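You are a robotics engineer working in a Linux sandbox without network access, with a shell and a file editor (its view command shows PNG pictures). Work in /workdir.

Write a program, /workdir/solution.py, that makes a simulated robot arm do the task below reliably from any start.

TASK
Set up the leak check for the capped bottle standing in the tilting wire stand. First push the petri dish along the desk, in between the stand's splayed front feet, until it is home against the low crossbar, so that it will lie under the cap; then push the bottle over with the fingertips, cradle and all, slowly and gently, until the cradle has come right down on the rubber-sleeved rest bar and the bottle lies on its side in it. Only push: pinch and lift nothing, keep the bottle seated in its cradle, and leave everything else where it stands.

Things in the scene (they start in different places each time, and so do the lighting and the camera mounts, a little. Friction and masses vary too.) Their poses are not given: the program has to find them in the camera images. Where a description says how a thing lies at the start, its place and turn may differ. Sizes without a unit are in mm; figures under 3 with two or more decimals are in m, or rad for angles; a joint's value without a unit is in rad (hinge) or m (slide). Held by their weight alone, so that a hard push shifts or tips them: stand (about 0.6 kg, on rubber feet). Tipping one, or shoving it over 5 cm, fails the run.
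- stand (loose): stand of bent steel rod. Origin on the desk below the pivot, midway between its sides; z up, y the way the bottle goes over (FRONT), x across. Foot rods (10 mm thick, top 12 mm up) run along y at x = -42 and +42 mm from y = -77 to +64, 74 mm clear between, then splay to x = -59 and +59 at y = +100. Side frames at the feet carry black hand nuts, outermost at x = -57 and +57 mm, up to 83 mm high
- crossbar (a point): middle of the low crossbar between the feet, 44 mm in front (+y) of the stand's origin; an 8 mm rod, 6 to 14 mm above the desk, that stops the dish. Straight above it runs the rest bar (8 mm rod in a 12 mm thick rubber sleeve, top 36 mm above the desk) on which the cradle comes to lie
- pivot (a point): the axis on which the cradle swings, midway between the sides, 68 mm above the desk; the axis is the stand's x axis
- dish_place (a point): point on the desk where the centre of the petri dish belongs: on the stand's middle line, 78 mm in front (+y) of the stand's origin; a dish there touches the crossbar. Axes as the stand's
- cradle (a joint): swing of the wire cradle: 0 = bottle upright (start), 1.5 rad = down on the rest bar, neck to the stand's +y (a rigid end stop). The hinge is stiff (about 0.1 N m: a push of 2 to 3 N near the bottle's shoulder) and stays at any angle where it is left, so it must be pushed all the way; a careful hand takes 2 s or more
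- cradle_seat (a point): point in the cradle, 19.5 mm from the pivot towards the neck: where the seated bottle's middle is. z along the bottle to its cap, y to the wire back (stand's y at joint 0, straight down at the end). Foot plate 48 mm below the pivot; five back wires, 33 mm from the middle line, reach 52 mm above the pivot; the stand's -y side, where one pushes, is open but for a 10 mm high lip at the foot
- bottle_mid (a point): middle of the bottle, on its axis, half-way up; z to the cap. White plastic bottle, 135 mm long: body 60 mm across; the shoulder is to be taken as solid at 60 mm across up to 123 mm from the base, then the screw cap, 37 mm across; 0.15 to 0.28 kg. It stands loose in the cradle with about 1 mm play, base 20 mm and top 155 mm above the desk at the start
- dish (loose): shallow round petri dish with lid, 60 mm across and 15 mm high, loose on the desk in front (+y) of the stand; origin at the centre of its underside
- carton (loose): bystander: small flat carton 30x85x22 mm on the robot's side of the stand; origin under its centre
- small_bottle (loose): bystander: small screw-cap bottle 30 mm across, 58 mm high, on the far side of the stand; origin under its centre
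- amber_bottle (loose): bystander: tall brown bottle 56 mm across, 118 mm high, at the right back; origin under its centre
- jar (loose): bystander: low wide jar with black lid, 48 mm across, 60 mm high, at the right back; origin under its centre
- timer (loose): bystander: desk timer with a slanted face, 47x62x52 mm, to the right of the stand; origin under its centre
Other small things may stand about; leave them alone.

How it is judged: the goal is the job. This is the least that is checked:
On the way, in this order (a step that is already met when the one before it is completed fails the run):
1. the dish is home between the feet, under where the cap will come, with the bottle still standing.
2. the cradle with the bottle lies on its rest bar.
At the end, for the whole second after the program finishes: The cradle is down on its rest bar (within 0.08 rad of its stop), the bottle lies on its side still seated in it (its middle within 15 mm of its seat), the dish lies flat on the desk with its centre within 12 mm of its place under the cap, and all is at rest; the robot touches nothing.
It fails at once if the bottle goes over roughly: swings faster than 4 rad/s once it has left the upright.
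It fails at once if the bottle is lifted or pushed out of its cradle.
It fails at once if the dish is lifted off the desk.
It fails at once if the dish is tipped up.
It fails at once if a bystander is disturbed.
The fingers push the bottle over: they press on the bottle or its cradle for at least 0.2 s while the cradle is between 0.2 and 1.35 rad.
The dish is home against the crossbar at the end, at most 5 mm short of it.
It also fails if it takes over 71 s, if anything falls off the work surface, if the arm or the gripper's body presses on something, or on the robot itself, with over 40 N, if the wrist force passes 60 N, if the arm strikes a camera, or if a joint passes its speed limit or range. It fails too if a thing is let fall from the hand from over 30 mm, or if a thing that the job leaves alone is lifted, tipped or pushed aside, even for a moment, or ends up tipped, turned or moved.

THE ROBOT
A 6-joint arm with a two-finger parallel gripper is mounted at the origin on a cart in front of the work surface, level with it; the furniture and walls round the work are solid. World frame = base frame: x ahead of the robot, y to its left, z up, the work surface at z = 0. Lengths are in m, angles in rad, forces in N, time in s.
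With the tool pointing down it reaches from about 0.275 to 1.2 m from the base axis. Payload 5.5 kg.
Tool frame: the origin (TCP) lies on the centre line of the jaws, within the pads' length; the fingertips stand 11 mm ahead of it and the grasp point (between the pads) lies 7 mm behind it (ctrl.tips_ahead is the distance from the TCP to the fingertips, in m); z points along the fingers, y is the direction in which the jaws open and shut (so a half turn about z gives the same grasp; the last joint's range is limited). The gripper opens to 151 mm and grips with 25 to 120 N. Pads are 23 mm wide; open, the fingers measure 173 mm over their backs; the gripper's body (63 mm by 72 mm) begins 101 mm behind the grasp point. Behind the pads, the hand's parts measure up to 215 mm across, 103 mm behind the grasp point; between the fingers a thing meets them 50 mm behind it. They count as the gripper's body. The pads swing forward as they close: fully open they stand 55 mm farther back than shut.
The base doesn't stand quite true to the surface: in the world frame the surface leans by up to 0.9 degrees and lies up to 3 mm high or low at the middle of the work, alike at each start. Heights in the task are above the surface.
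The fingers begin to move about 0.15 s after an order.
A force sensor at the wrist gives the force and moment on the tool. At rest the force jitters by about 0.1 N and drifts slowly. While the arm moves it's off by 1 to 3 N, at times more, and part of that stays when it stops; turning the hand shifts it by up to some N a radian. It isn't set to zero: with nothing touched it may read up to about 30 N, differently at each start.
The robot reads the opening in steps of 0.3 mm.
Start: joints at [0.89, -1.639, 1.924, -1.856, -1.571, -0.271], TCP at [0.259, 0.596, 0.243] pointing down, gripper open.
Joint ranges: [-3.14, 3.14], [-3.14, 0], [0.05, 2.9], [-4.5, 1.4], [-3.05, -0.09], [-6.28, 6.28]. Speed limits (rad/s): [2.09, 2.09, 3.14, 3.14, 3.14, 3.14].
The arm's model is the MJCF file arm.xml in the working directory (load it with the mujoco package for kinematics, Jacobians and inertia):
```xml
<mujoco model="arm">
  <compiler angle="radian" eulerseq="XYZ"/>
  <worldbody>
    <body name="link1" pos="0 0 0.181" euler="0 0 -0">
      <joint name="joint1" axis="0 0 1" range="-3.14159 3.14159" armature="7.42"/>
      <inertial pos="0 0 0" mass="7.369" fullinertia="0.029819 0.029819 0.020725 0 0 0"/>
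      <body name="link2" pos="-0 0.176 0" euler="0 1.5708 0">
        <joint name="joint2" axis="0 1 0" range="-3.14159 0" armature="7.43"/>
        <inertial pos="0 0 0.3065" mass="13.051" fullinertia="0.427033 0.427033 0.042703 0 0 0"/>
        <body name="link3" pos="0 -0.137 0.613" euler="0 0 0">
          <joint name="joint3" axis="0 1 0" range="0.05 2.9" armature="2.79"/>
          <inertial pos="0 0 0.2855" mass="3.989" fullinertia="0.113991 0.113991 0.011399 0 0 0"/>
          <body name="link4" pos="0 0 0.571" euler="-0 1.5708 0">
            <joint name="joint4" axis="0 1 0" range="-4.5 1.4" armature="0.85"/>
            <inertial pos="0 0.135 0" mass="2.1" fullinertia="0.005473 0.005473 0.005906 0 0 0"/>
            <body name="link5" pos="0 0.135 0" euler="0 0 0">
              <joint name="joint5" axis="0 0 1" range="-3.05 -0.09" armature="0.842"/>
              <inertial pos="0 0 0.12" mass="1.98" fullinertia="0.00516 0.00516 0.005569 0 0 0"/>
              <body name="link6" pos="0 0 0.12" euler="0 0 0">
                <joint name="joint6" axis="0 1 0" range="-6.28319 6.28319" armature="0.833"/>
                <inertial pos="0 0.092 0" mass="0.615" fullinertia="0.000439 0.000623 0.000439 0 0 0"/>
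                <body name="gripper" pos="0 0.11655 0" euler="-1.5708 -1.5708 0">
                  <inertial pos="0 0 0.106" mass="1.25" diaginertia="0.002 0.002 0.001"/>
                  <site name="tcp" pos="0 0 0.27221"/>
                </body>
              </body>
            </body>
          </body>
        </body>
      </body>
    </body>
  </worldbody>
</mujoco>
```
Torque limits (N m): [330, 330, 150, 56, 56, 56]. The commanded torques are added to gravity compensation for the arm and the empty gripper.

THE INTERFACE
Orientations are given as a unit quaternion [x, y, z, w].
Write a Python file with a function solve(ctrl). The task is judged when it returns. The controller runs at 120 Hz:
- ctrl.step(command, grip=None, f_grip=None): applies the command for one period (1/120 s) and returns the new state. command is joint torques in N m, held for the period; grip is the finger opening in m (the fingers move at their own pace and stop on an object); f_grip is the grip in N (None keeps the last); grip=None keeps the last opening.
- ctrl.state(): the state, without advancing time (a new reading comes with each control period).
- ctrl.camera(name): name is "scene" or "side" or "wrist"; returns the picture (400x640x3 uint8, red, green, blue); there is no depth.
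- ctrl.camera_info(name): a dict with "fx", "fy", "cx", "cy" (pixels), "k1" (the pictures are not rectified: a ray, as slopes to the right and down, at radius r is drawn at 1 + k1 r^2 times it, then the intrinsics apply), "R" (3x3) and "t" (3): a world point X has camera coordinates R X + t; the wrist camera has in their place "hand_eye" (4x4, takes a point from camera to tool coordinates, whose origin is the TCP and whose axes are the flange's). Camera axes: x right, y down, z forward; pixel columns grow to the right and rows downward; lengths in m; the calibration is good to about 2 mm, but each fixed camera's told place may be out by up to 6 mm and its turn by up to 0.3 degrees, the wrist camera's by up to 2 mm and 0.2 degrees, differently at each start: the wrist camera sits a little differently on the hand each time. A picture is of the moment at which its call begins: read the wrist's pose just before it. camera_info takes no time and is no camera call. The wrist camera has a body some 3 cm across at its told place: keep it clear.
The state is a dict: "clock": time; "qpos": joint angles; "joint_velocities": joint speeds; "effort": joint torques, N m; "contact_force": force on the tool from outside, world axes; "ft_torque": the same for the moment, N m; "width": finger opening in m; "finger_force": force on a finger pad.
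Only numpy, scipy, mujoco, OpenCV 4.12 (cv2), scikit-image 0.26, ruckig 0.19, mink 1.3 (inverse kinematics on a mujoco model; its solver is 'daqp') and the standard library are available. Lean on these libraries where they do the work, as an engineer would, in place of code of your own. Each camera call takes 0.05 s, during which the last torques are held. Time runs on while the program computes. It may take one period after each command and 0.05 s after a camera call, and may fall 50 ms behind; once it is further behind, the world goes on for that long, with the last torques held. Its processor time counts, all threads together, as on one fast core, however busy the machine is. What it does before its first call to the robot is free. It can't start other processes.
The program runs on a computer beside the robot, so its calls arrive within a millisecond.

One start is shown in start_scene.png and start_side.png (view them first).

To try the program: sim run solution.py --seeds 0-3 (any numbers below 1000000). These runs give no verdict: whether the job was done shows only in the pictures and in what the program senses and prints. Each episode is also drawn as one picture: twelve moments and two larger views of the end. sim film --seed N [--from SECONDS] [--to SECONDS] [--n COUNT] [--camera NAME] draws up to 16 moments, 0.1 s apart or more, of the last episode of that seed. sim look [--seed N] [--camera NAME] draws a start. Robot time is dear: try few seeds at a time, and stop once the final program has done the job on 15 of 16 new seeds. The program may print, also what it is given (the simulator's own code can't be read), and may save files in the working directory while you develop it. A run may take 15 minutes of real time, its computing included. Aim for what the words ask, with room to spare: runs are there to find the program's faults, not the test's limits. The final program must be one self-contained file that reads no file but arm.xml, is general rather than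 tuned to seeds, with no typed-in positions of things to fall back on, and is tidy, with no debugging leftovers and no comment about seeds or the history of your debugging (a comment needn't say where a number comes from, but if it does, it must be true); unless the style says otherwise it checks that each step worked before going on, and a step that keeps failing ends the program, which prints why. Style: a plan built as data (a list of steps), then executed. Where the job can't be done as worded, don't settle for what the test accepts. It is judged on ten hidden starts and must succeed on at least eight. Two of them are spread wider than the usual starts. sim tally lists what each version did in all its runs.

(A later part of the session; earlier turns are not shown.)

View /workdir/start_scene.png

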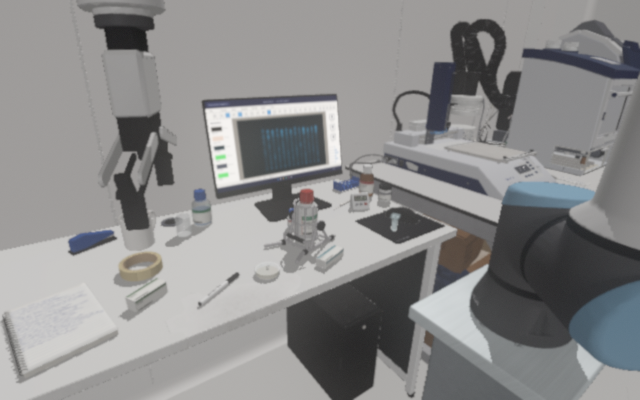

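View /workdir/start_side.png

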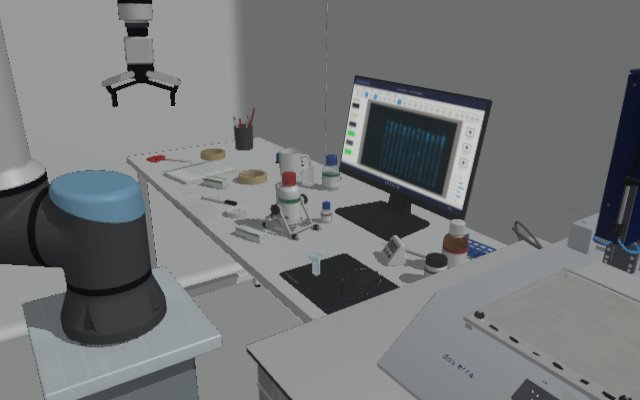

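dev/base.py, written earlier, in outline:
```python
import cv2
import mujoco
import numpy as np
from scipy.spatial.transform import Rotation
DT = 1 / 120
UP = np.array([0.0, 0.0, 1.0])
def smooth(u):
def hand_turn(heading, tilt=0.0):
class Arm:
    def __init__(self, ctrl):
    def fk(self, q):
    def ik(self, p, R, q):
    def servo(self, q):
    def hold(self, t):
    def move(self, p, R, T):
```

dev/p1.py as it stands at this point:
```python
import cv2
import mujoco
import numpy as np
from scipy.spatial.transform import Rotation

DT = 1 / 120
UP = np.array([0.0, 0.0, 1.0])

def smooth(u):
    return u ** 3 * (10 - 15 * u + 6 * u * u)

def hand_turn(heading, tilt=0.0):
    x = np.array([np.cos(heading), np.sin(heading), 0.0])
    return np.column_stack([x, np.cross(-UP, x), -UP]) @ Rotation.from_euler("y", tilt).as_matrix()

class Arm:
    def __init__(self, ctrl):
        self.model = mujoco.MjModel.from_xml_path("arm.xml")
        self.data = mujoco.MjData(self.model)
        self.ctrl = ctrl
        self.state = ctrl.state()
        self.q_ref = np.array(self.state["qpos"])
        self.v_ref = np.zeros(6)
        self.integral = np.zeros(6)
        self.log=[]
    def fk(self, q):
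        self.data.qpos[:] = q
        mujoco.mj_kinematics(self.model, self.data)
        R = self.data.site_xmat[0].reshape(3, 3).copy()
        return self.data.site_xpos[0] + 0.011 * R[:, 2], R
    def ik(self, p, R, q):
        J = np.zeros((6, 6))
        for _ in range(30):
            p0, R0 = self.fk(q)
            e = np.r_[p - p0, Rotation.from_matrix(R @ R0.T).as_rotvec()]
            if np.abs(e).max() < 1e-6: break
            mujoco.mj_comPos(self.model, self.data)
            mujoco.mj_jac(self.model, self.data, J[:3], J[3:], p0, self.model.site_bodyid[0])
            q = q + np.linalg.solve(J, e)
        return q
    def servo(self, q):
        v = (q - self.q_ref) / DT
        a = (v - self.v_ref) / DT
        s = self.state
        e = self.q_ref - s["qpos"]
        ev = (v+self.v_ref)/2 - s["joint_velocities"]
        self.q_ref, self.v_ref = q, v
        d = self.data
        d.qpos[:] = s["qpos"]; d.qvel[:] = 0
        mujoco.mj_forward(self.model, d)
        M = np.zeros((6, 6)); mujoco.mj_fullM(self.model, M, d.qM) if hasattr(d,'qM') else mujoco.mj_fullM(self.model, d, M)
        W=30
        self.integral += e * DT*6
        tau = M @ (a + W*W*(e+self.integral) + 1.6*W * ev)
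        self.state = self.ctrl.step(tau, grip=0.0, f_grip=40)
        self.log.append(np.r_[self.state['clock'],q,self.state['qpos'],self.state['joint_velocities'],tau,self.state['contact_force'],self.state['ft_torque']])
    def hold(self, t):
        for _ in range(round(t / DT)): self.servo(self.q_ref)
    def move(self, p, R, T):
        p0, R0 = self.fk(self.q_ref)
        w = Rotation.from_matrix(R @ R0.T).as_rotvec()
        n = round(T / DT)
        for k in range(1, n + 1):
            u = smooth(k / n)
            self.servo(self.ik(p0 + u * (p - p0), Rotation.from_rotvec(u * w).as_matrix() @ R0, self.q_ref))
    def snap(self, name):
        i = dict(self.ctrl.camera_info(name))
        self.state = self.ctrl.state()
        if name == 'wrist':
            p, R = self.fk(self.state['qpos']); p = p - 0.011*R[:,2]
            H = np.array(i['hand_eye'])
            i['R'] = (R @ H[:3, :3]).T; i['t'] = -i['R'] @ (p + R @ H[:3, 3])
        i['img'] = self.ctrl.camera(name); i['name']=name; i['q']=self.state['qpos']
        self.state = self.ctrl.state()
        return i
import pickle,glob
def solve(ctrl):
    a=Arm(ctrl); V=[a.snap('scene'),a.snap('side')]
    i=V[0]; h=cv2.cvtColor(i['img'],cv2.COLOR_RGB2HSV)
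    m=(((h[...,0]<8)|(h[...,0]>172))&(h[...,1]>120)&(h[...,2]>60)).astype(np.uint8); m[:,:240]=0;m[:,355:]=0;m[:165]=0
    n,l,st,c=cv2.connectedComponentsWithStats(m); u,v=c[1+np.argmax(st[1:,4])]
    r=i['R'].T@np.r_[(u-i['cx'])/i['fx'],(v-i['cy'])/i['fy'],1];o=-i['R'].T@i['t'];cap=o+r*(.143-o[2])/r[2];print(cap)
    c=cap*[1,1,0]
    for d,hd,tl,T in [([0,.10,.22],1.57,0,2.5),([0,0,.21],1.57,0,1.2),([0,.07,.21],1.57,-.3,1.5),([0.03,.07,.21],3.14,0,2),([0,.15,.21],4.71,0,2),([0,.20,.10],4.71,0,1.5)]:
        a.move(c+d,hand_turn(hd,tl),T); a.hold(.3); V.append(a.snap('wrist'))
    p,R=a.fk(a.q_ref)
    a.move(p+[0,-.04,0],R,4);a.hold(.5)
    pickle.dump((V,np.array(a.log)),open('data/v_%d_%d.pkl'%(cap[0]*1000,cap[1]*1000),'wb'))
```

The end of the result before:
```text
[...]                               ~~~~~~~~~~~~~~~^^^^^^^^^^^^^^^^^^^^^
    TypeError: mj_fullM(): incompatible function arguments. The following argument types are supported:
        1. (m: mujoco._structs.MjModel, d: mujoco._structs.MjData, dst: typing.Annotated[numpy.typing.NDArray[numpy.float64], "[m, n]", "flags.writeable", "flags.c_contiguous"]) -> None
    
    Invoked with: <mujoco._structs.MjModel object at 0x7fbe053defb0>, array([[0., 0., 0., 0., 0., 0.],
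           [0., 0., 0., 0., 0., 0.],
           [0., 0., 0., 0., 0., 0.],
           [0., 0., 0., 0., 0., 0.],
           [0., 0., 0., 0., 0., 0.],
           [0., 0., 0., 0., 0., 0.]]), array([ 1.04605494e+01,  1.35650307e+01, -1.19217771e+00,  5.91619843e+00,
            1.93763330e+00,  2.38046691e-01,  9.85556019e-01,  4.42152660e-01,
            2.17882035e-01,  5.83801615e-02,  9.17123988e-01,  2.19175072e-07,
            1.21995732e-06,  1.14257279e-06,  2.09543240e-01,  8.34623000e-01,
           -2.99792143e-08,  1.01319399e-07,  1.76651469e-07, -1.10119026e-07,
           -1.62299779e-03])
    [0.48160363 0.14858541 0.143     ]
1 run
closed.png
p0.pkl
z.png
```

```bash
cd /workdir; sed -i 's/mujoco.mj_fullM(self.model, M, d.qM) if hasattr(d,.qM.) else //' dev/base.py dev/p1.py; sim run dev/p1.py --seeds 0; ls data
cat > dev/show.py <<'E'
import pickle,sys,cv2,numpy as np
import matplotlib; 
E
python -c "import matplotlib"
```

```text
seed 0: ran (18.7 s)
  peaks (forces smoothed over 0.04 s; joint_speed as a share of its limit): {'wrist_N': 0.77, 'joint_speed': 0.54}
  printed:
    [0.48160363 0.14858541 0.143     ]
seed 0 drawn, picture: /workdir/pics/film_3_0.png
1 run
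closed.png
p0.pkl
v_481_148.pkl
z.png
Traceback (most recent call last):
  File "<string>", line 1, in <module>
    import matplotlib
ModuleNotFoundError: No module named 'matplotlib'
```

```bash
cd /workdir; cat > dev/show.py <<'E'
import pickle,sys,cv2,numpy as np
sys.path.insert(0,'dev')
np.set_printoptions(precision=2,suppress=True,linewidth=170)
V,L=pickle.load(open(sys.argv[1],'rb'))
I=[v['img'][...,::-1] for v in V[2:]]
cv2.imwrite('data/z.png',np.vstack([np.hstack(I[k:k+2]) for k in (0,2,4)]))
from base import *
class C:
    def state(s): return {'qpos':np.zeros(6)}
a=Arm(C())
for r in L[::20]: print('%.2f'%r[0],1e3*(a.fk(r[7:13])[0]-a.fk(r[1:7])[0]),r[19:25],r[25:28],r[28:31])
E
python dev/show.py data/v_481_148.pkl
```

View /workdir/data/z.png

```text
0.11 [0. 0. 0.] [-0.24  0.37 -0.16 -0.03  0.02  0.  ] [  7.57  14.82 -24.85] [ 0.33 -0.45 -0.16]
0.28 [0.01 0.02 0.04] [-3.38 -1.36  1.01  0.07 -0.06 -0.47] [  7.4   14.79 -24.98] [ 0.4  -0.41 -0.16]
0.44 [0.01 0.   0.  ] [-5.43 -3.2   1.3   0.09 -0.04 -0.81] [  7.34  15.18 -24.48] [ 0.46 -0.39 -0.16]
0.61 [-0.01  0.01 -0.  ] [-6.81 -3.07  1.18  0.06 -0.15 -0.97] [  6.26  15.74 -24.87] [ 0.45 -0.39 -0.15]
0.78 [0.   0.02 0.01] [-7.52 -3.07  0.63  0.04 -0.13 -1.08] [  5.75  15.82 -24.08] [ 0.47 -0.4  -0.16]
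0.94 [0.01 0.02 0.01] [-7.95 -1.93  0.54  0.01 -0.1  -1.1 ] [  6.4   14.3  -26.02] [ 0.44 -0.4  -0.15]
1.11 [ 0.01  0.01 -0.01] [-6.81 -0.75 -0.24  0.01 -0.06 -0.97] [  7.39  15.88 -25.14] [ 0.42 -0.43 -0.16]
1.27 [0.01 0.01 0.01] [-4.94  2.33  0.12  0.03  0.01 -0.78] [  6.4   15.01 -25.  ] [ 0.41 -0.45 -0.17]
1.44 [-0.02  0.02 -0.02] [-3.01  2.88 -0.72 -0.09 -0.03 -0.35] [  7.47  13.39 -25.14] [ 0.4  -0.47 -0.17]
1.61 [-0.01  0.01 -0.01] [ 0.27  3.28 -0.33  0.01  0.03  0.02] [  7.33  16.48 -24.  ] [ 0.35 -0.48 -0.14]
1.77 [-0.04 -0.   -0.02] [ 3.34  1.47 -0.83 -0.05  0.1   0.35] [  6.9   15.71 -25.62] [ 0.34 -0.52 -0.15]
1.94 [-0.   -0.01  0.01] [4.83 0.74 0.02 0.02 0.09 0.56] [  8.79  14.23 -25.24] [ 0.33 -0.52 -0.16]
2.11 [ 0.   -0.01  0.02] [ 5.98 -0.47  0.11 -0.    0.11  0.71] [  7.4   14.68 -24.71] [ 0.34 -0.52 -0.15]
2.27 [-0.01 -0.02 -0.01] [ 5.77 -1.81  0.04  0.07  0.08  0.69] [  7.74  14.79 -24.64] [ 0.34 -0.52 -0.15]
2.44 [-0.01 -0.02 -0.01] [ 4.24 -0.92 -0.15  0.06  0.12  0.43] [  7.1  14.9 -25.4] [ 0.36 -0.49 -0.16]
2.61 [ 0.01 -0.01  0.  ] [-0.08 -0.19 -0.02  0.01 -0.   -0.07] [  7.14  14.93 -25.17] [ 0.44 -0.46 -0.17]
2.77 [ 0.    0.01 -0.  ] [ 0.18 -0.68 -0.15 -0.02 -0.02  0.03] [  7.1   14.85 -25.24] [ 0.45 -0.46 -0.14]
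2.99 [ 0.02 -0.03 -0.01] [-1.71 -1.15  0.15 -0.   -0.02 -0.2 ] [  7.13  14.97 -25.  ] [ 0.47 -0.48 -0.15]
3.16 [0.   0.01 0.  ] [-7.38 -2.85  1.04  0.07 -0.12 -0.6 ] [  6.9   15.51 -25.27] [ 0.57 -0.49 -0.16]
3.33 [0.01 0.02 0.  ] [-7.8  -1.86  1.02  0.08 -0.13 -0.69] [  7.99  14.65 -25.08] [ 0.56 -0.48 -0.14]
3.49 [0.01 0.01 0.02] [-4.02 -0.18  0.38 -0.04 -0.04 -0.45] [  7.28  15.92 -25.44] [ 0.49 -0.46 -0.14]
3.66 [-0.01  0.   -0.01] [ 1.32  0.87 -0.39  0.02  0.03  0.05] [  6.33  14.29 -25.78] [ 0.38 -0.48 -0.15]
3.83 [-0.    0.   -0.01] [ 6.34  1.41 -0.74  0.01  0.13  0.49] [  8.08  13.95 -24.86] [ 0.3  -0.47 -0.16]
3.99 [-0.    0.    0.01] [ 6.46  1.43 -0.38 -0.02  0.1   0.56] [  6.86  14.86 -24.6 ] [ 0.34 -0.46 -0.15]
4.16 [-0.01 -0.01 -0.  ] [-0.37  0.34 -0.19 -0.    0.    0.  ] [  7.04  14.96 -25.05] [ 0.44 -0.47 -0.14]
4.33 [-0.01 -0.01 -0.02] [ 0.43  0.03 -0.11  0.   -0.02 -0.02] [  7.04  15.12 -25.08] [ 0.44 -0.47 -0.14]
4.54 [-0.02  0.03 -0.  ] [ 2.22  0.87  0.41  0.05 -0.1   0.18] [  7.15  14.96 -24.89] [ 0.39 -0.49 -0.15]
4.71 [ 0.01 -0.01  0.  ] [ 8.53  1.97 -0.63 -0.06 -0.52  0.8 ] [  6.94  14.06 -24.66] [ 0.38 -0.51 -0.16]
4.88 [ 0.01 -0.   -0.  ] [ 9.52  3.42 -0.67 -0.   -0.69  0.97] [  6.99  13.64 -25.11] [ 0.47 -0.47 -0.15]
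5.04 [ 0.01 -0.01  0.01] [ 7.32  4.55 -0.47  0.22 -0.52  0.75] [  7.09  13.88 -25.37] [ 0.67 -0.49 -0.15]
5.21 [ 0.   -0.01 -0.  ] [ 2.17  3.16 -0.82  0.29 -0.22  0.35] [  7.38  13.57 -25.56] [ 0.97 -0.47 -0.13]
5.38 [ 0.01 -0.01 -0.  ] [-2.27  0.49 -0.17  0.18  0.09 -0.14] [  6.86  15.32 -24.99] [ 1.26 -0.46 -0.1 ]
5.54 [-0.01 -0.01 -0.01] [-5.52 -2.28  0.25 -0.04  0.34 -0.44] [  7.03  15.45 -24.47] [ 1.52 -0.48 -0.08]
5.71 [-0.    0.01 -0.01] [-6.97 -3.86  0.87 -0.12  0.38 -0.66] [  7.39  14.52 -24.96] [ 1.67 -0.47 -0.09]
5.88 [-0.01  0.01 -0.  ] [-4.86 -3.13  0.86 -0.14  0.28 -0.49] [  7.24  15.09 -25.18] [ 1.69 -0.47 -0.09]
6.04 [0.01 0.   0.01] [ 0.31 -0.58 -0.05 -0.01  0.01  0.03] [  7.16  14.66 -25.39] [ 1.61 -0.47 -0.08]
6.21 [-0.    0.   -0.01] [-0.2  -0.04 -0.17 -0.06 -0.04  0.02] [  7.04  14.76 -25.34] [ 1.63 -0.48 -0.11]
6.42 [-0.01  0.01  0.01] [-0.74 -1.67  0.25 -0.16  0.04 -0.71] [  6.95  14.79 -25.61] [ 1.64 -0.45 -0.09]
6.59 [-0.    0.   -0.01] [-1.68 -2.88  0.67 -0.39  0.09 -1.9 ] [  6.82  14.72 -25.71] [ 1.64 -0.47 -0.09]
6.76 [0.02 0.   0.02] [-2.07 -3.34  0.83 -0.39  0.3  -2.49] [  6.77  14.65 -25.06] [ 1.62 -0.41 -0.09]
6.92 [-0.01  0.    0.  ] [-4.01 -2.22  0.69 -0.24  0.4  -2.58] [  5.85  15.21 -24.26] [ 1.54 -0.36 -0.07]
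7.09 [-0.01 -0.01  0.  ] [-4.74  0.92  0.45  0.05  0.52 -2.27] [  5.95  15.27 -24.36] [ 1.47 -0.24 -0.06]
7.26 [-0.   -0.   -0.01] [-3.99  1.96 -1.1   0.3   0.41 -1.48] [  6.    15.43 -25.63] [ 1.3  -0.17 -0.06]
7.42 [ 0.02 -0.01  0.01] [-1.5   4.26 -1.02  0.47  0.14 -0.47] [  5.13  14.92 -24.63] [ 1.14 -0.14 -0.04]
7.59 [0.01 0.   0.  ] [ 1.58  2.83 -0.92  0.34 -0.12  0.5 ] [  6.06  13.79 -25.32] [ 0.94 -0.17 -0.01]
7.76 [-0.01  0.01 -0.  ] [ 2.37  1.14 -0.51  0.1  -0.28  1.29] [  5.74  13.99 -24.27] [ 0.81 -0.2   0.02]
7.92 [ 0.01 -0.    0.01] [ 3.16 -0.7   0.54 -0.05 -0.27  1.73] [  6.03  14.51 -24.2 ] [ 0.73 -0.25  0.02]
8.09 [ 0.   -0.    0.01] [ 2.93 -1.04  1.09 -0.18 -0.25  1.63] [  6.17  13.71 -24.61] [ 0.69 -0.28  0.01]
8.26 [-0.01  0.01  0.01] [ 0.68 -1.12  0.17 -0.13 -0.16  0.86] [  6.32  13.32 -24.77] [ 0.7  -0.27  0.03]
8.43 [ 0.    0.01 -0.  ] [ 0.43 -0.23  0.01  0.06 -0.04  0.01] [  5.93  13.39 -24.89] [ 0.68 -0.26  0.02]
8.59 [-0.   -0.01 -0.  ] [ 0.12  0.07  0.08 -0.   -0.03 -0.03] [  5.91  13.43 -24.87] [ 0.69 -0.25  0.01]
8.81 [ 0.01 -0.    0.  ] [ 1.29 -0.19 -0.01 -0.02  0.01 -0.84] [  6.21  13.35 -24.86] [ 0.68 -0.27  0.01]
8.97 [ 0.01 -0.01  0.  ] [ 1.69 -0.12  0.17  0.05  0.04 -1.67] [  6.08  12.54 -24.23] [ 0.65 -0.29  0.02]
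9.14 [-0.  0.  0.] [ 2.08  0.12 -0.06 -0.02  0.03 -1.97] [  6.9   12.85 -24.38] [ 0.63 -0.27  0.03]
9.31 [ 0.01 -0.01 -0.  ] [ 2.45 -0.34 -0.12 -0.05  0.   -2.  ] [  6.17  12.14 -25.5 ] [ 0.64 -0.23  0.06]
9.47 [0.01 0.   0.  ] [ 1.7  -0.39 -0.25 -0.04  0.03 -1.65] [  6.37  12.04 -24.16] [ 0.64 -0.18  0.08]
9.64 [-0.01  0.   -0.  ] [ 0.81  0.8   0.16  0.01  0.   -0.94] [  8.52  11.11 -24.15] [ 0.65 -0.14  0.09]
9.81 [-0.01  0.   -0.  ] [-0.03 -0.   -0.37 -0.05  0.04 -0.27] [  6.6   12.45 -25.11] [ 0.63 -0.08  0.13]
9.97 [-0.01  0.01 -0.01] [-1.1  -0.21 -0.25 -0.05 -0.05  0.47] [  5.38  13.47 -25.27] [ 0.61 -0.04  0.14]
10.14 [-0. -0.  0.] [-1.67  0.87  0.31  0.13 -0.04  1.03] [  7.78  13.46 -26.12] [ 0.56 -0.03  0.15]
10.31 [0.   0.   0.01] [-1.64 -0.86  0.04 -0.04 -0.03  1.37] [  7.44  12.04 -24.82] [ 0.54 -0.03  0.14]
10.47 [ 0.    0.01 -0.01] [-1.31  0.01  0.28 -0.01 -0.05  1.25] [  7.98  12.83 -24.75] [ 0.53 -0.04  0.15]
10.64 [0.   0.01 0.01] [-0.4  -0.04  0.16  0.04  0.01  0.53] [  7.75  12.19 -24.93] [ 0.5  -0.06  0.14]
10.81 [-0.01  0.   -0.  ] [-0.18  0.04 -0.31  0.02 -0.04  0.01] [  7.62  12.47 -24.72] [ 0.49 -0.03  0.13]
10.97 [-0.01  0.01 -0.01] [-0.46  0.16  0.21  0.04 -0.03  0.02] [  7.67  12.47 -24.84] [ 0.52 -0.04  0.15]
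11.19 [-0.04  0.01 -0.01] [ 1.06  2.93  1.28 -0.31  0.03  0.16] [  7.15  12.53 -24.76] [ 0.46 -0.02  0.12]
11.36 [-0.01 -0.01 -0.02] [ 2.07  3.85  2.02 -0.42  0.04  0.19] [  7.25  11.98 -24.32] [ 0.48 -0.01  0.14]
11.53 [-0.02 -0.   -0.  ] [ 1.87  4.35  1.58 -0.5   0.01  0.2 ] [  7.31  12.08 -25.28] [ 0.48 -0.04  0.14]
11.69 [-0.   -0.01 -0.01] [ 1.08  2.96  0.83 -0.26  0.03  0.09] [  7.34  11.17 -23.78] [ 0.48 -0.02  0.14]
11.86 [-0.02 -0.01 -0.01] [ 0.14  0.83 -0.27 -0.12  0.02  0.01] [  6.44  11.59 -24.6 ] [ 0.5  -0.02  0.15]
12.03 [-0.   -0.    0.01] [-0.87 -1.97 -1.04  0.06 -0.02 -0.06] [  7.74  11.97 -25.68] [ 0.52 -0.02  0.13]
12.19 [-0.    0.01  0.01] [-1.44 -3.9  -1.62  0.24 -0.03 -0.14] [  7.44  12.27 -25.4 ] [ 0.54 -0.01  0.12]
12.36 [0.02 0.01 0.  ] [-1.6  -3.65 -1.35  0.31 -0.07 -0.1 ] [  7.84  13.33 -25.41] [ 0.53 -0.05  0.14]
12.53 [0.02 0.01 0.01] [-0.73 -0.86 -0.48  0.11 -0.06 -0.03] [  7.64  12.77 -24.99] [ 0.51 -0.05  0.12]
12.69 [-0.01 -0.   -0.02] [-0.46  0.13 -0.43 -0.09 -0.02 -0.  ] [  7.6   12.53 -24.89] [ 0.51 -0.02  0.14]
12.91 [-0.07  0.02 -0.02] [-1.2   1.68 -0.98 -0.04 -0.16  0.07] [  7.55  12.57 -24.99] [0.5  0.01 0.14]
13.07 [ 0.01 -0.01 -0.01] [-0.07 -0.63 -0.29  0.04 -0.05 -0.03] [  7.9   12.63 -24.95] [ 0.52 -0.05  0.15]
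13.24 [0.   0.   0.01] [-0.28 -0.08 -0.   -0.05  0.01 -0.01] [  7.65  12.55 -24.86] [ 0.5  -0.    0.15]
13.41 [-0.   -0.01 -0.  ] [-0.16  0.49  0.24  0.01  0.02 -0.01] [  7.58  12.47 -24.88] [ 0.48 -0.02  0.13]
13.57 [ 0.01 -0.    0.01] [-0.14 -0.25  0.02 -0.01 -0.08 -0.06] [  7.56  12.63 -24.91] [ 0.51 -0.03  0.13]
13.74 [-0.    0.01  0.01] [-0.9   0.52  0.12 -0.01 -0.02 -0.06] [  7.53  12.67 -24.88] [ 0.5  -0.03  0.13]
13.91 [0.   0.01 0.  ] [-0.38 -0.32 -0.35 -0.06  0.01  0.  ] [  7.45  12.58 -24.65] [ 0.52 -0.04  0.15]
14.07 [-0. -0. -0.] [ 0.16 -0.72 -0.1  -0.04 -0.02 -0.  ] [  7.61  13.   -24.61] [ 0.51 -0.02  0.14]
14.24 [ 0.01 -0.    0.01] [-0.03 -0.88 -0.19  0.02  0.01 -0.03] [  7.43  12.76 -24.9 ] [ 0.5  -0.03  0.15]
14.41 [ 0.    0.01 -0.  ] [ 0.08 -0.97  0.05  0.02 -0.04 -0.01] [  7.92  12.34 -24.97] [ 0.5  -0.03  0.14]
14.57 [-0.01  0.   -0.01] [-0.1  -0.31 -0.21 -0.04  0.    0.01] [  7.48  12.38 -24.83] [ 0.5  -0.01  0.13]
14.74 [0. 0. 0.] [-0.26  0.11  0.14  0.03 -0.06 -0.03] [  7.47  12.46 -25.15] [ 0.51 -0.04  0.14]
14.91 [ 0.01 -0.    0.01] [-0.48  0.63  0.15  0.02 -0.04 -0.02] [  7.17  12.32 -25.24] [0.51 0.   0.14]
15.07 [ 0. -0. -0.] [-0.07  0.18 -0.3  -0.06 -0.   -0.03] [  7.39  12.74 -24.63] [ 0.48 -0.03  0.14]
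15.24 [-0.01  0.01 -0.01] [-0.37 -0.2   0.06  0.04 -0.    0.03] [  7.83  12.95 -25.02] [ 0.51 -0.03  0.14]
15.41 [-0.01 -0.   -0.01] [-0.38 -0.2  -0.26  0.    0.01 -0.03] [  7.51  12.25 -24.69] [ 0.48 -0.02  0.14]
15.57 [-0.01 -0.01 -0.01] [-0.02 -0.84  0.17 -0.05 -0.01 -0.01] [  7.47  12.14 -24.98] [ 0.49 -0.01  0.13]
15.74 [-0.01  0.01 -0.01] [ 0.09 -0.19 -0.2   0.03  0.01  0.05] [  8.27  12.69 -24.81] [ 0.48 -0.04  0.14]
15.91 [ 0.01 -0.    0.  ] [ 0.4   0.23 -0.   -0.04  0.04  0.03] [  7.7   13.01 -25.16] [ 0.5  -0.01  0.13]
16.07 [0.01 0.   0.02] [ 0.37  0.12 -0.21 -0.   -0.    0.06] [  7.71  12.72 -24.83] [ 0.5  -0.03  0.15]
16.24 [-0.01 -0.   -0.  ] [ 0.13 -0.65 -0.13 -0.04  0.04  0.03] [  7.63  12.65 -24.97] [ 0.5  -0.03  0.14]
16.41 [-0.01  0.   -0.01] [ 0.51 -0.31  0.07 -0.01  0.03  0.07] [  7.25  12.49 -24.85] [ 0.49 -0.02  0.16]
16.57 [ 0.   -0.01  0.01] [-0.16  0.5   0.2   0.02 -0.03  0.03] [  7.56  12.73 -24.99] [ 0.52 -0.02  0.14]
16.74 [0.02 0.   0.01] [ 0.07 -0.16  0.35  0.08 -0.01  0.04] [  7.56  12.74 -24.89] [ 0.48 -0.03  0.16]
16.91 [-0.    0.01  0.  ] [ 0.71  0.06  0.08 -0.   -0.04 -0.01] [  7.72  12.64 -24.91] [ 0.48 -0.03  0.14]
17.07 [ 0.   -0.01  0.01] [-0.35  0.52  0.22  0.02  0.04  0.  ] [  7.56  12.77 -24.9 ] [ 0.5  -0.03  0.14]
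17.24 [-0.    0.02  0.  ] [-0.01  0.35  0.16  0.   -0.02 -0.03] [  7.58  12.73 -24.86] [ 0.49 -0.02  0.12]
```

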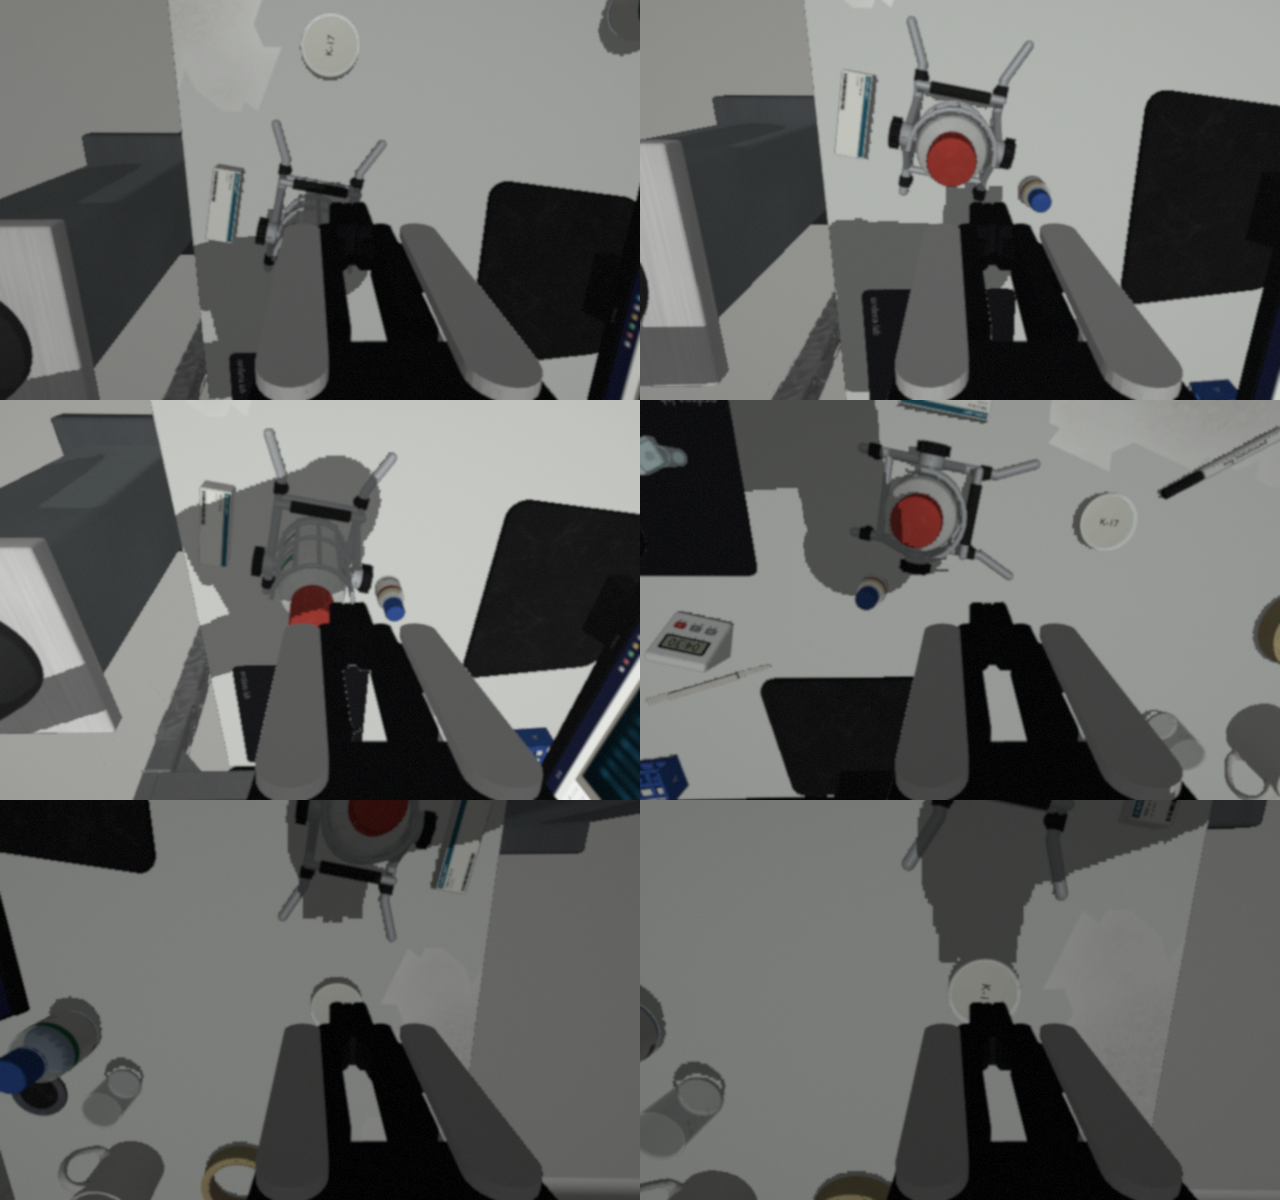

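```bash
cd /workdir; for s in $(seq 4 27); do sim look --seed $s; done | tail -1; python - <<'E'
import cv2,numpy as np
I=[cv2.resize(cv2.imread(f'pics/look_{k}.png')[170:310,180:400],None,fx=2,fy=2,interpolation=cv2.INTER_CUBIC) for k in range(5,29)]
cv2.imwrite('data/z.png',np.vstack([np.hstack(I[k:k+4]) for k in range(0,24,4)]))
E
```

View /workdir/data/z.png

```text
picture: /workdir/pics/look_28.png
```

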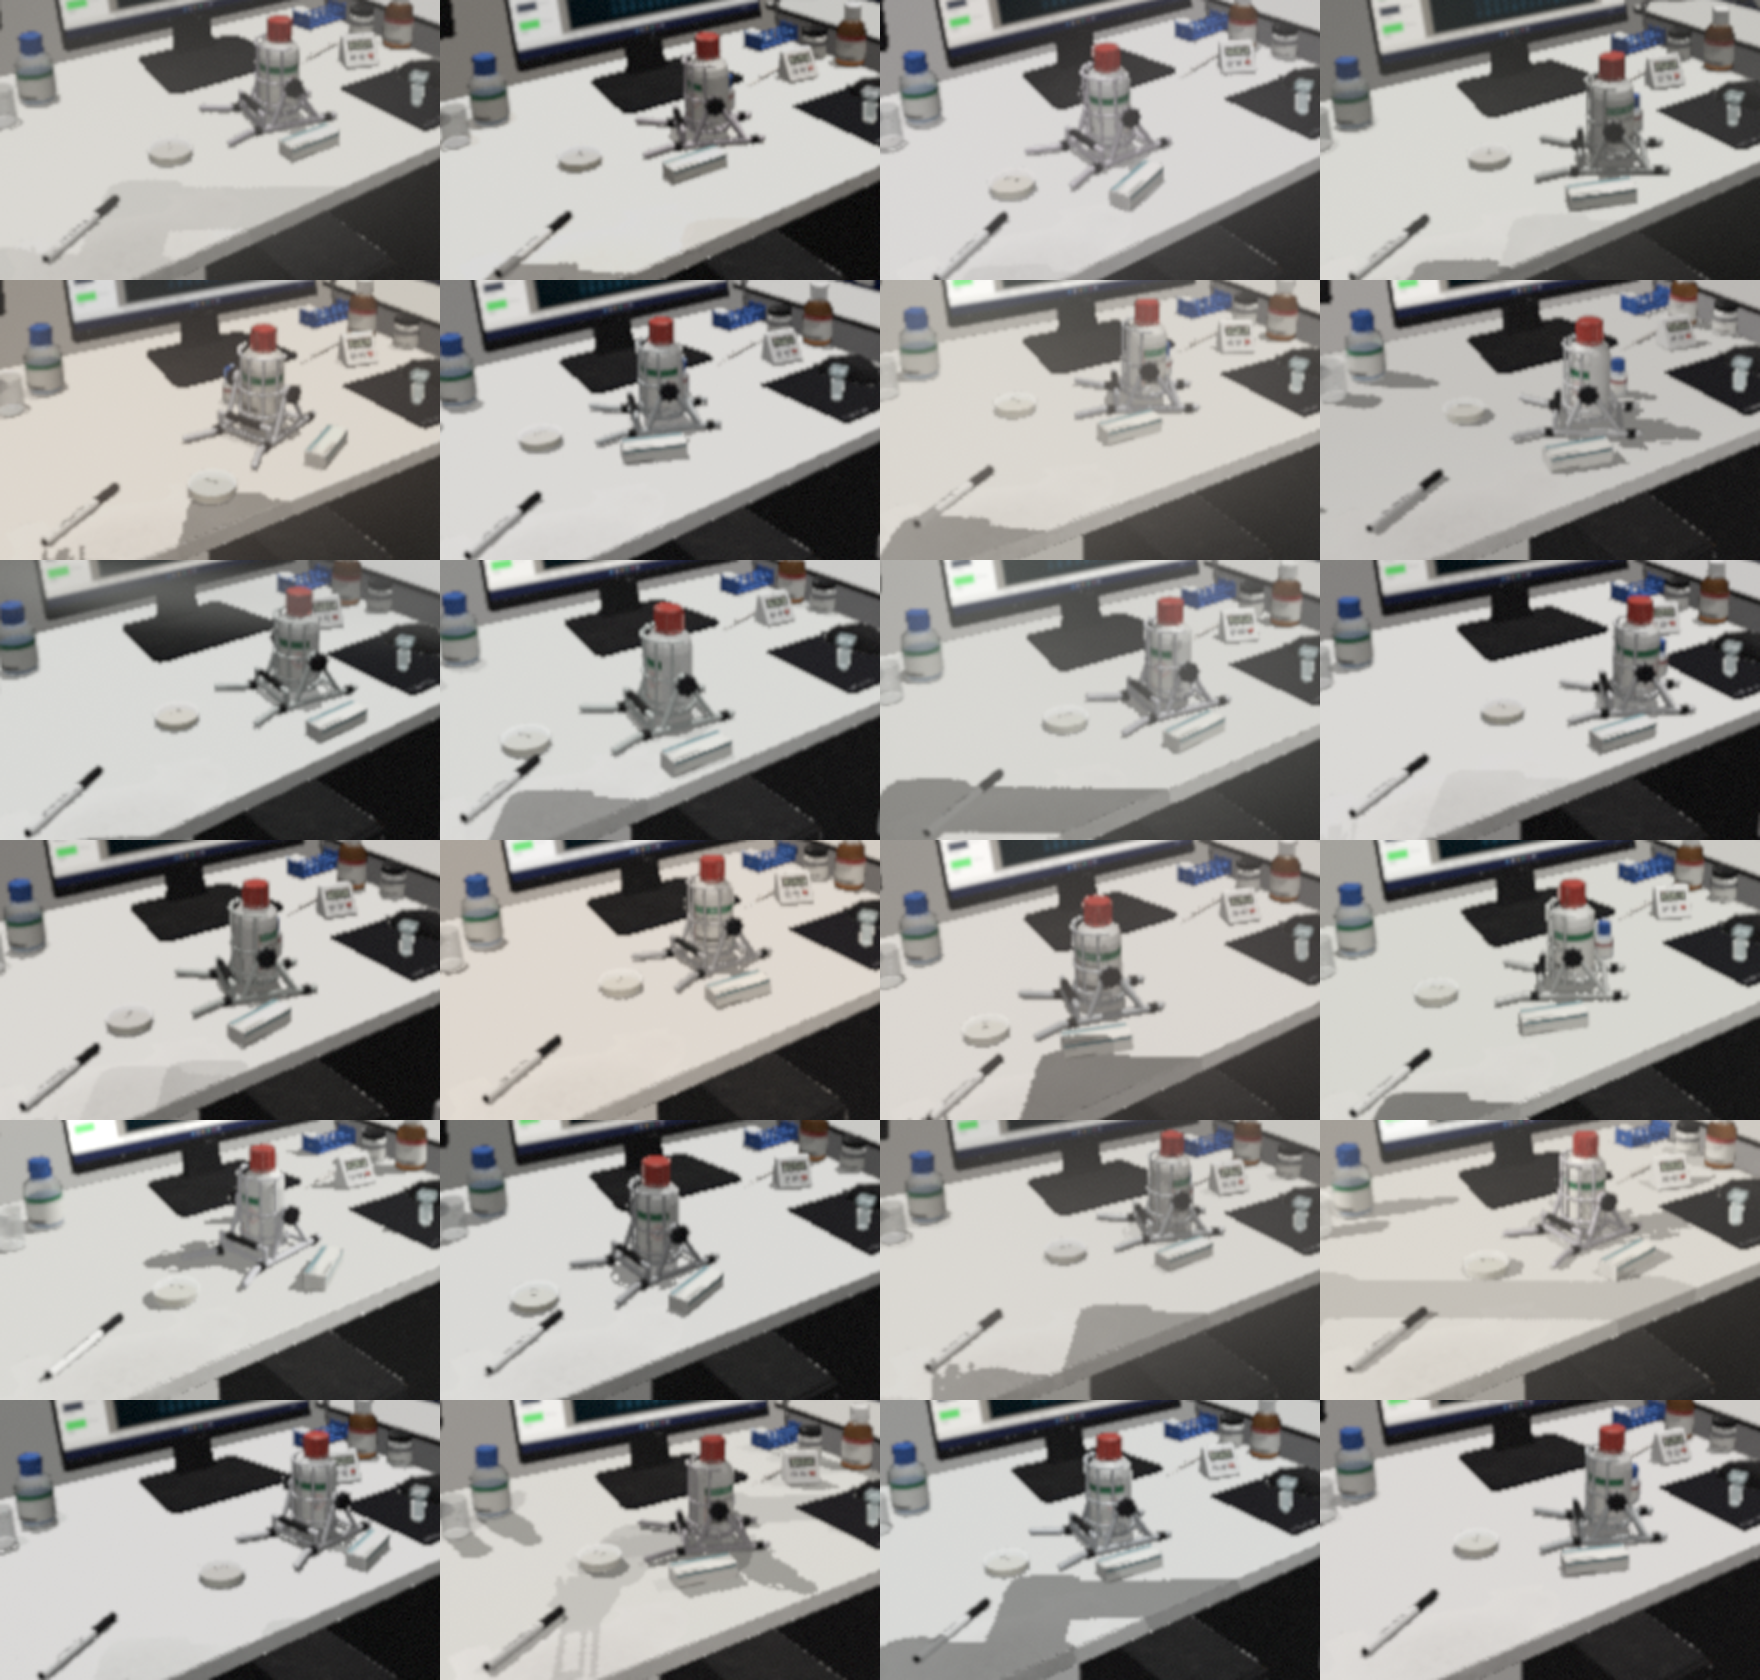

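```bash
cd /workdir; python - <<'E'
s=open('dev/p1.py').read()
a=s.index("    for d,hd"); b=s.index("    pickle.dump")
s=s[:a]+'''    for d,hd,tl,T in [([-.06,0,.21],0,0,2.2),([-.06,.14,.21],0,0,1.0),([0,.10,.21],1.57,0,1.5),([0,0,.21],1.57,0,1.)]:
        a.move(c+d,hand_turn(hd,tl),T); a.hold(.1); V.append(a.snap('wrist'))
'''+s[b:]
s=s.replace("h[...,1]>120","h[...,1]>90")
open('dev/p2.py','w').write(s)
E
sim run dev/p2.py --seeds 8,13,14,20,21,22; python - <<'E'
import cv2,numpy as np,glob,pickle,os
F=sorted(glob.glob('data/v_*'),key=os.path.getmtime)[1:];print(F)
cv2.imwrite('data/z.png',np.vstack([np.hstack([v['img'][:260,80:560,::-1] for v in pickle.load(open(f,'rb'))[0][2:]]) for f in F]))
E
```

View /workdir/data/z.png

```text
seed 8: ran (7.7 s)
  peaks (forces smoothed over 0.04 s; joint_speed as a share of its limit): {'wrist_N': 1.48, 'joint_speed': 0.66}
  printed:
    [0.49573562 0.17049724 0.143     ]
seed 13: ran (7.7 s)
  peaks (forces smoothed over 0.04 s; joint_speed as a share of its limit): {'wrist_N': 1.48, 'joint_speed': 0.67}
  printed:
    [0.45406969 0.22377365 0.143     ]
seed 14: ran (7.7 s)
  peaks (forces smoothed over 0.04 s; joint_speed as a share of its limit): {'wrist_N': 1.48, 'joint_speed': 0.66}
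  printed:
    [0.4875448  0.13771883 0.143     ]
seed 20: ran (7.7 s)
  peaks (forces smoothed over 0.04 s; joint_speed as a share of its limit): {'wrist_N': 1.49, 'joint_speed': 0.66}
  printed:
    [0.50447356 0.16025431 0.143     ]
seed 21: ran (7.7 s)
  peaks (forces smoothed over 0.04 s; joint_speed as a share of its limit): {'wrist_N': 1.48, 'joint_speed': 0.66}
  printed:
    [0.51170064 0.24089931 0.143     ]
seed 22: ran (7.7 s)
  peaks (forces smoothed over 0.04 s; joint_speed as a share of its limit): {'wrist_N': 1.47, 'joint_speed': 0.66}
  printed:
    [0.52441579 0.09686184 0.143     ]
seed 8 drawn, picture: /workdir/pics/film_9_8.png
seed 13 drawn, picture: /workdir/pics/film_9_13.png
seed 14 drawn, picture: /workdir/pics/film_9_14.png
seed 20 drawn, picture: /workdir/pics/film_9_20.png
seed 21 drawn, picture: /workdir/pics/film_9_21.png
seed 22 drawn, picture: /workdir/pics/film_9_22.png
6 run
['data/v_487_137.pkl', 'data/v_504_160.pkl', 'data/v_495_170.pkl', 'data/v_454_223.pkl', 'data/v_511_240.pkl', 'data/v_524_96.pkl']
```

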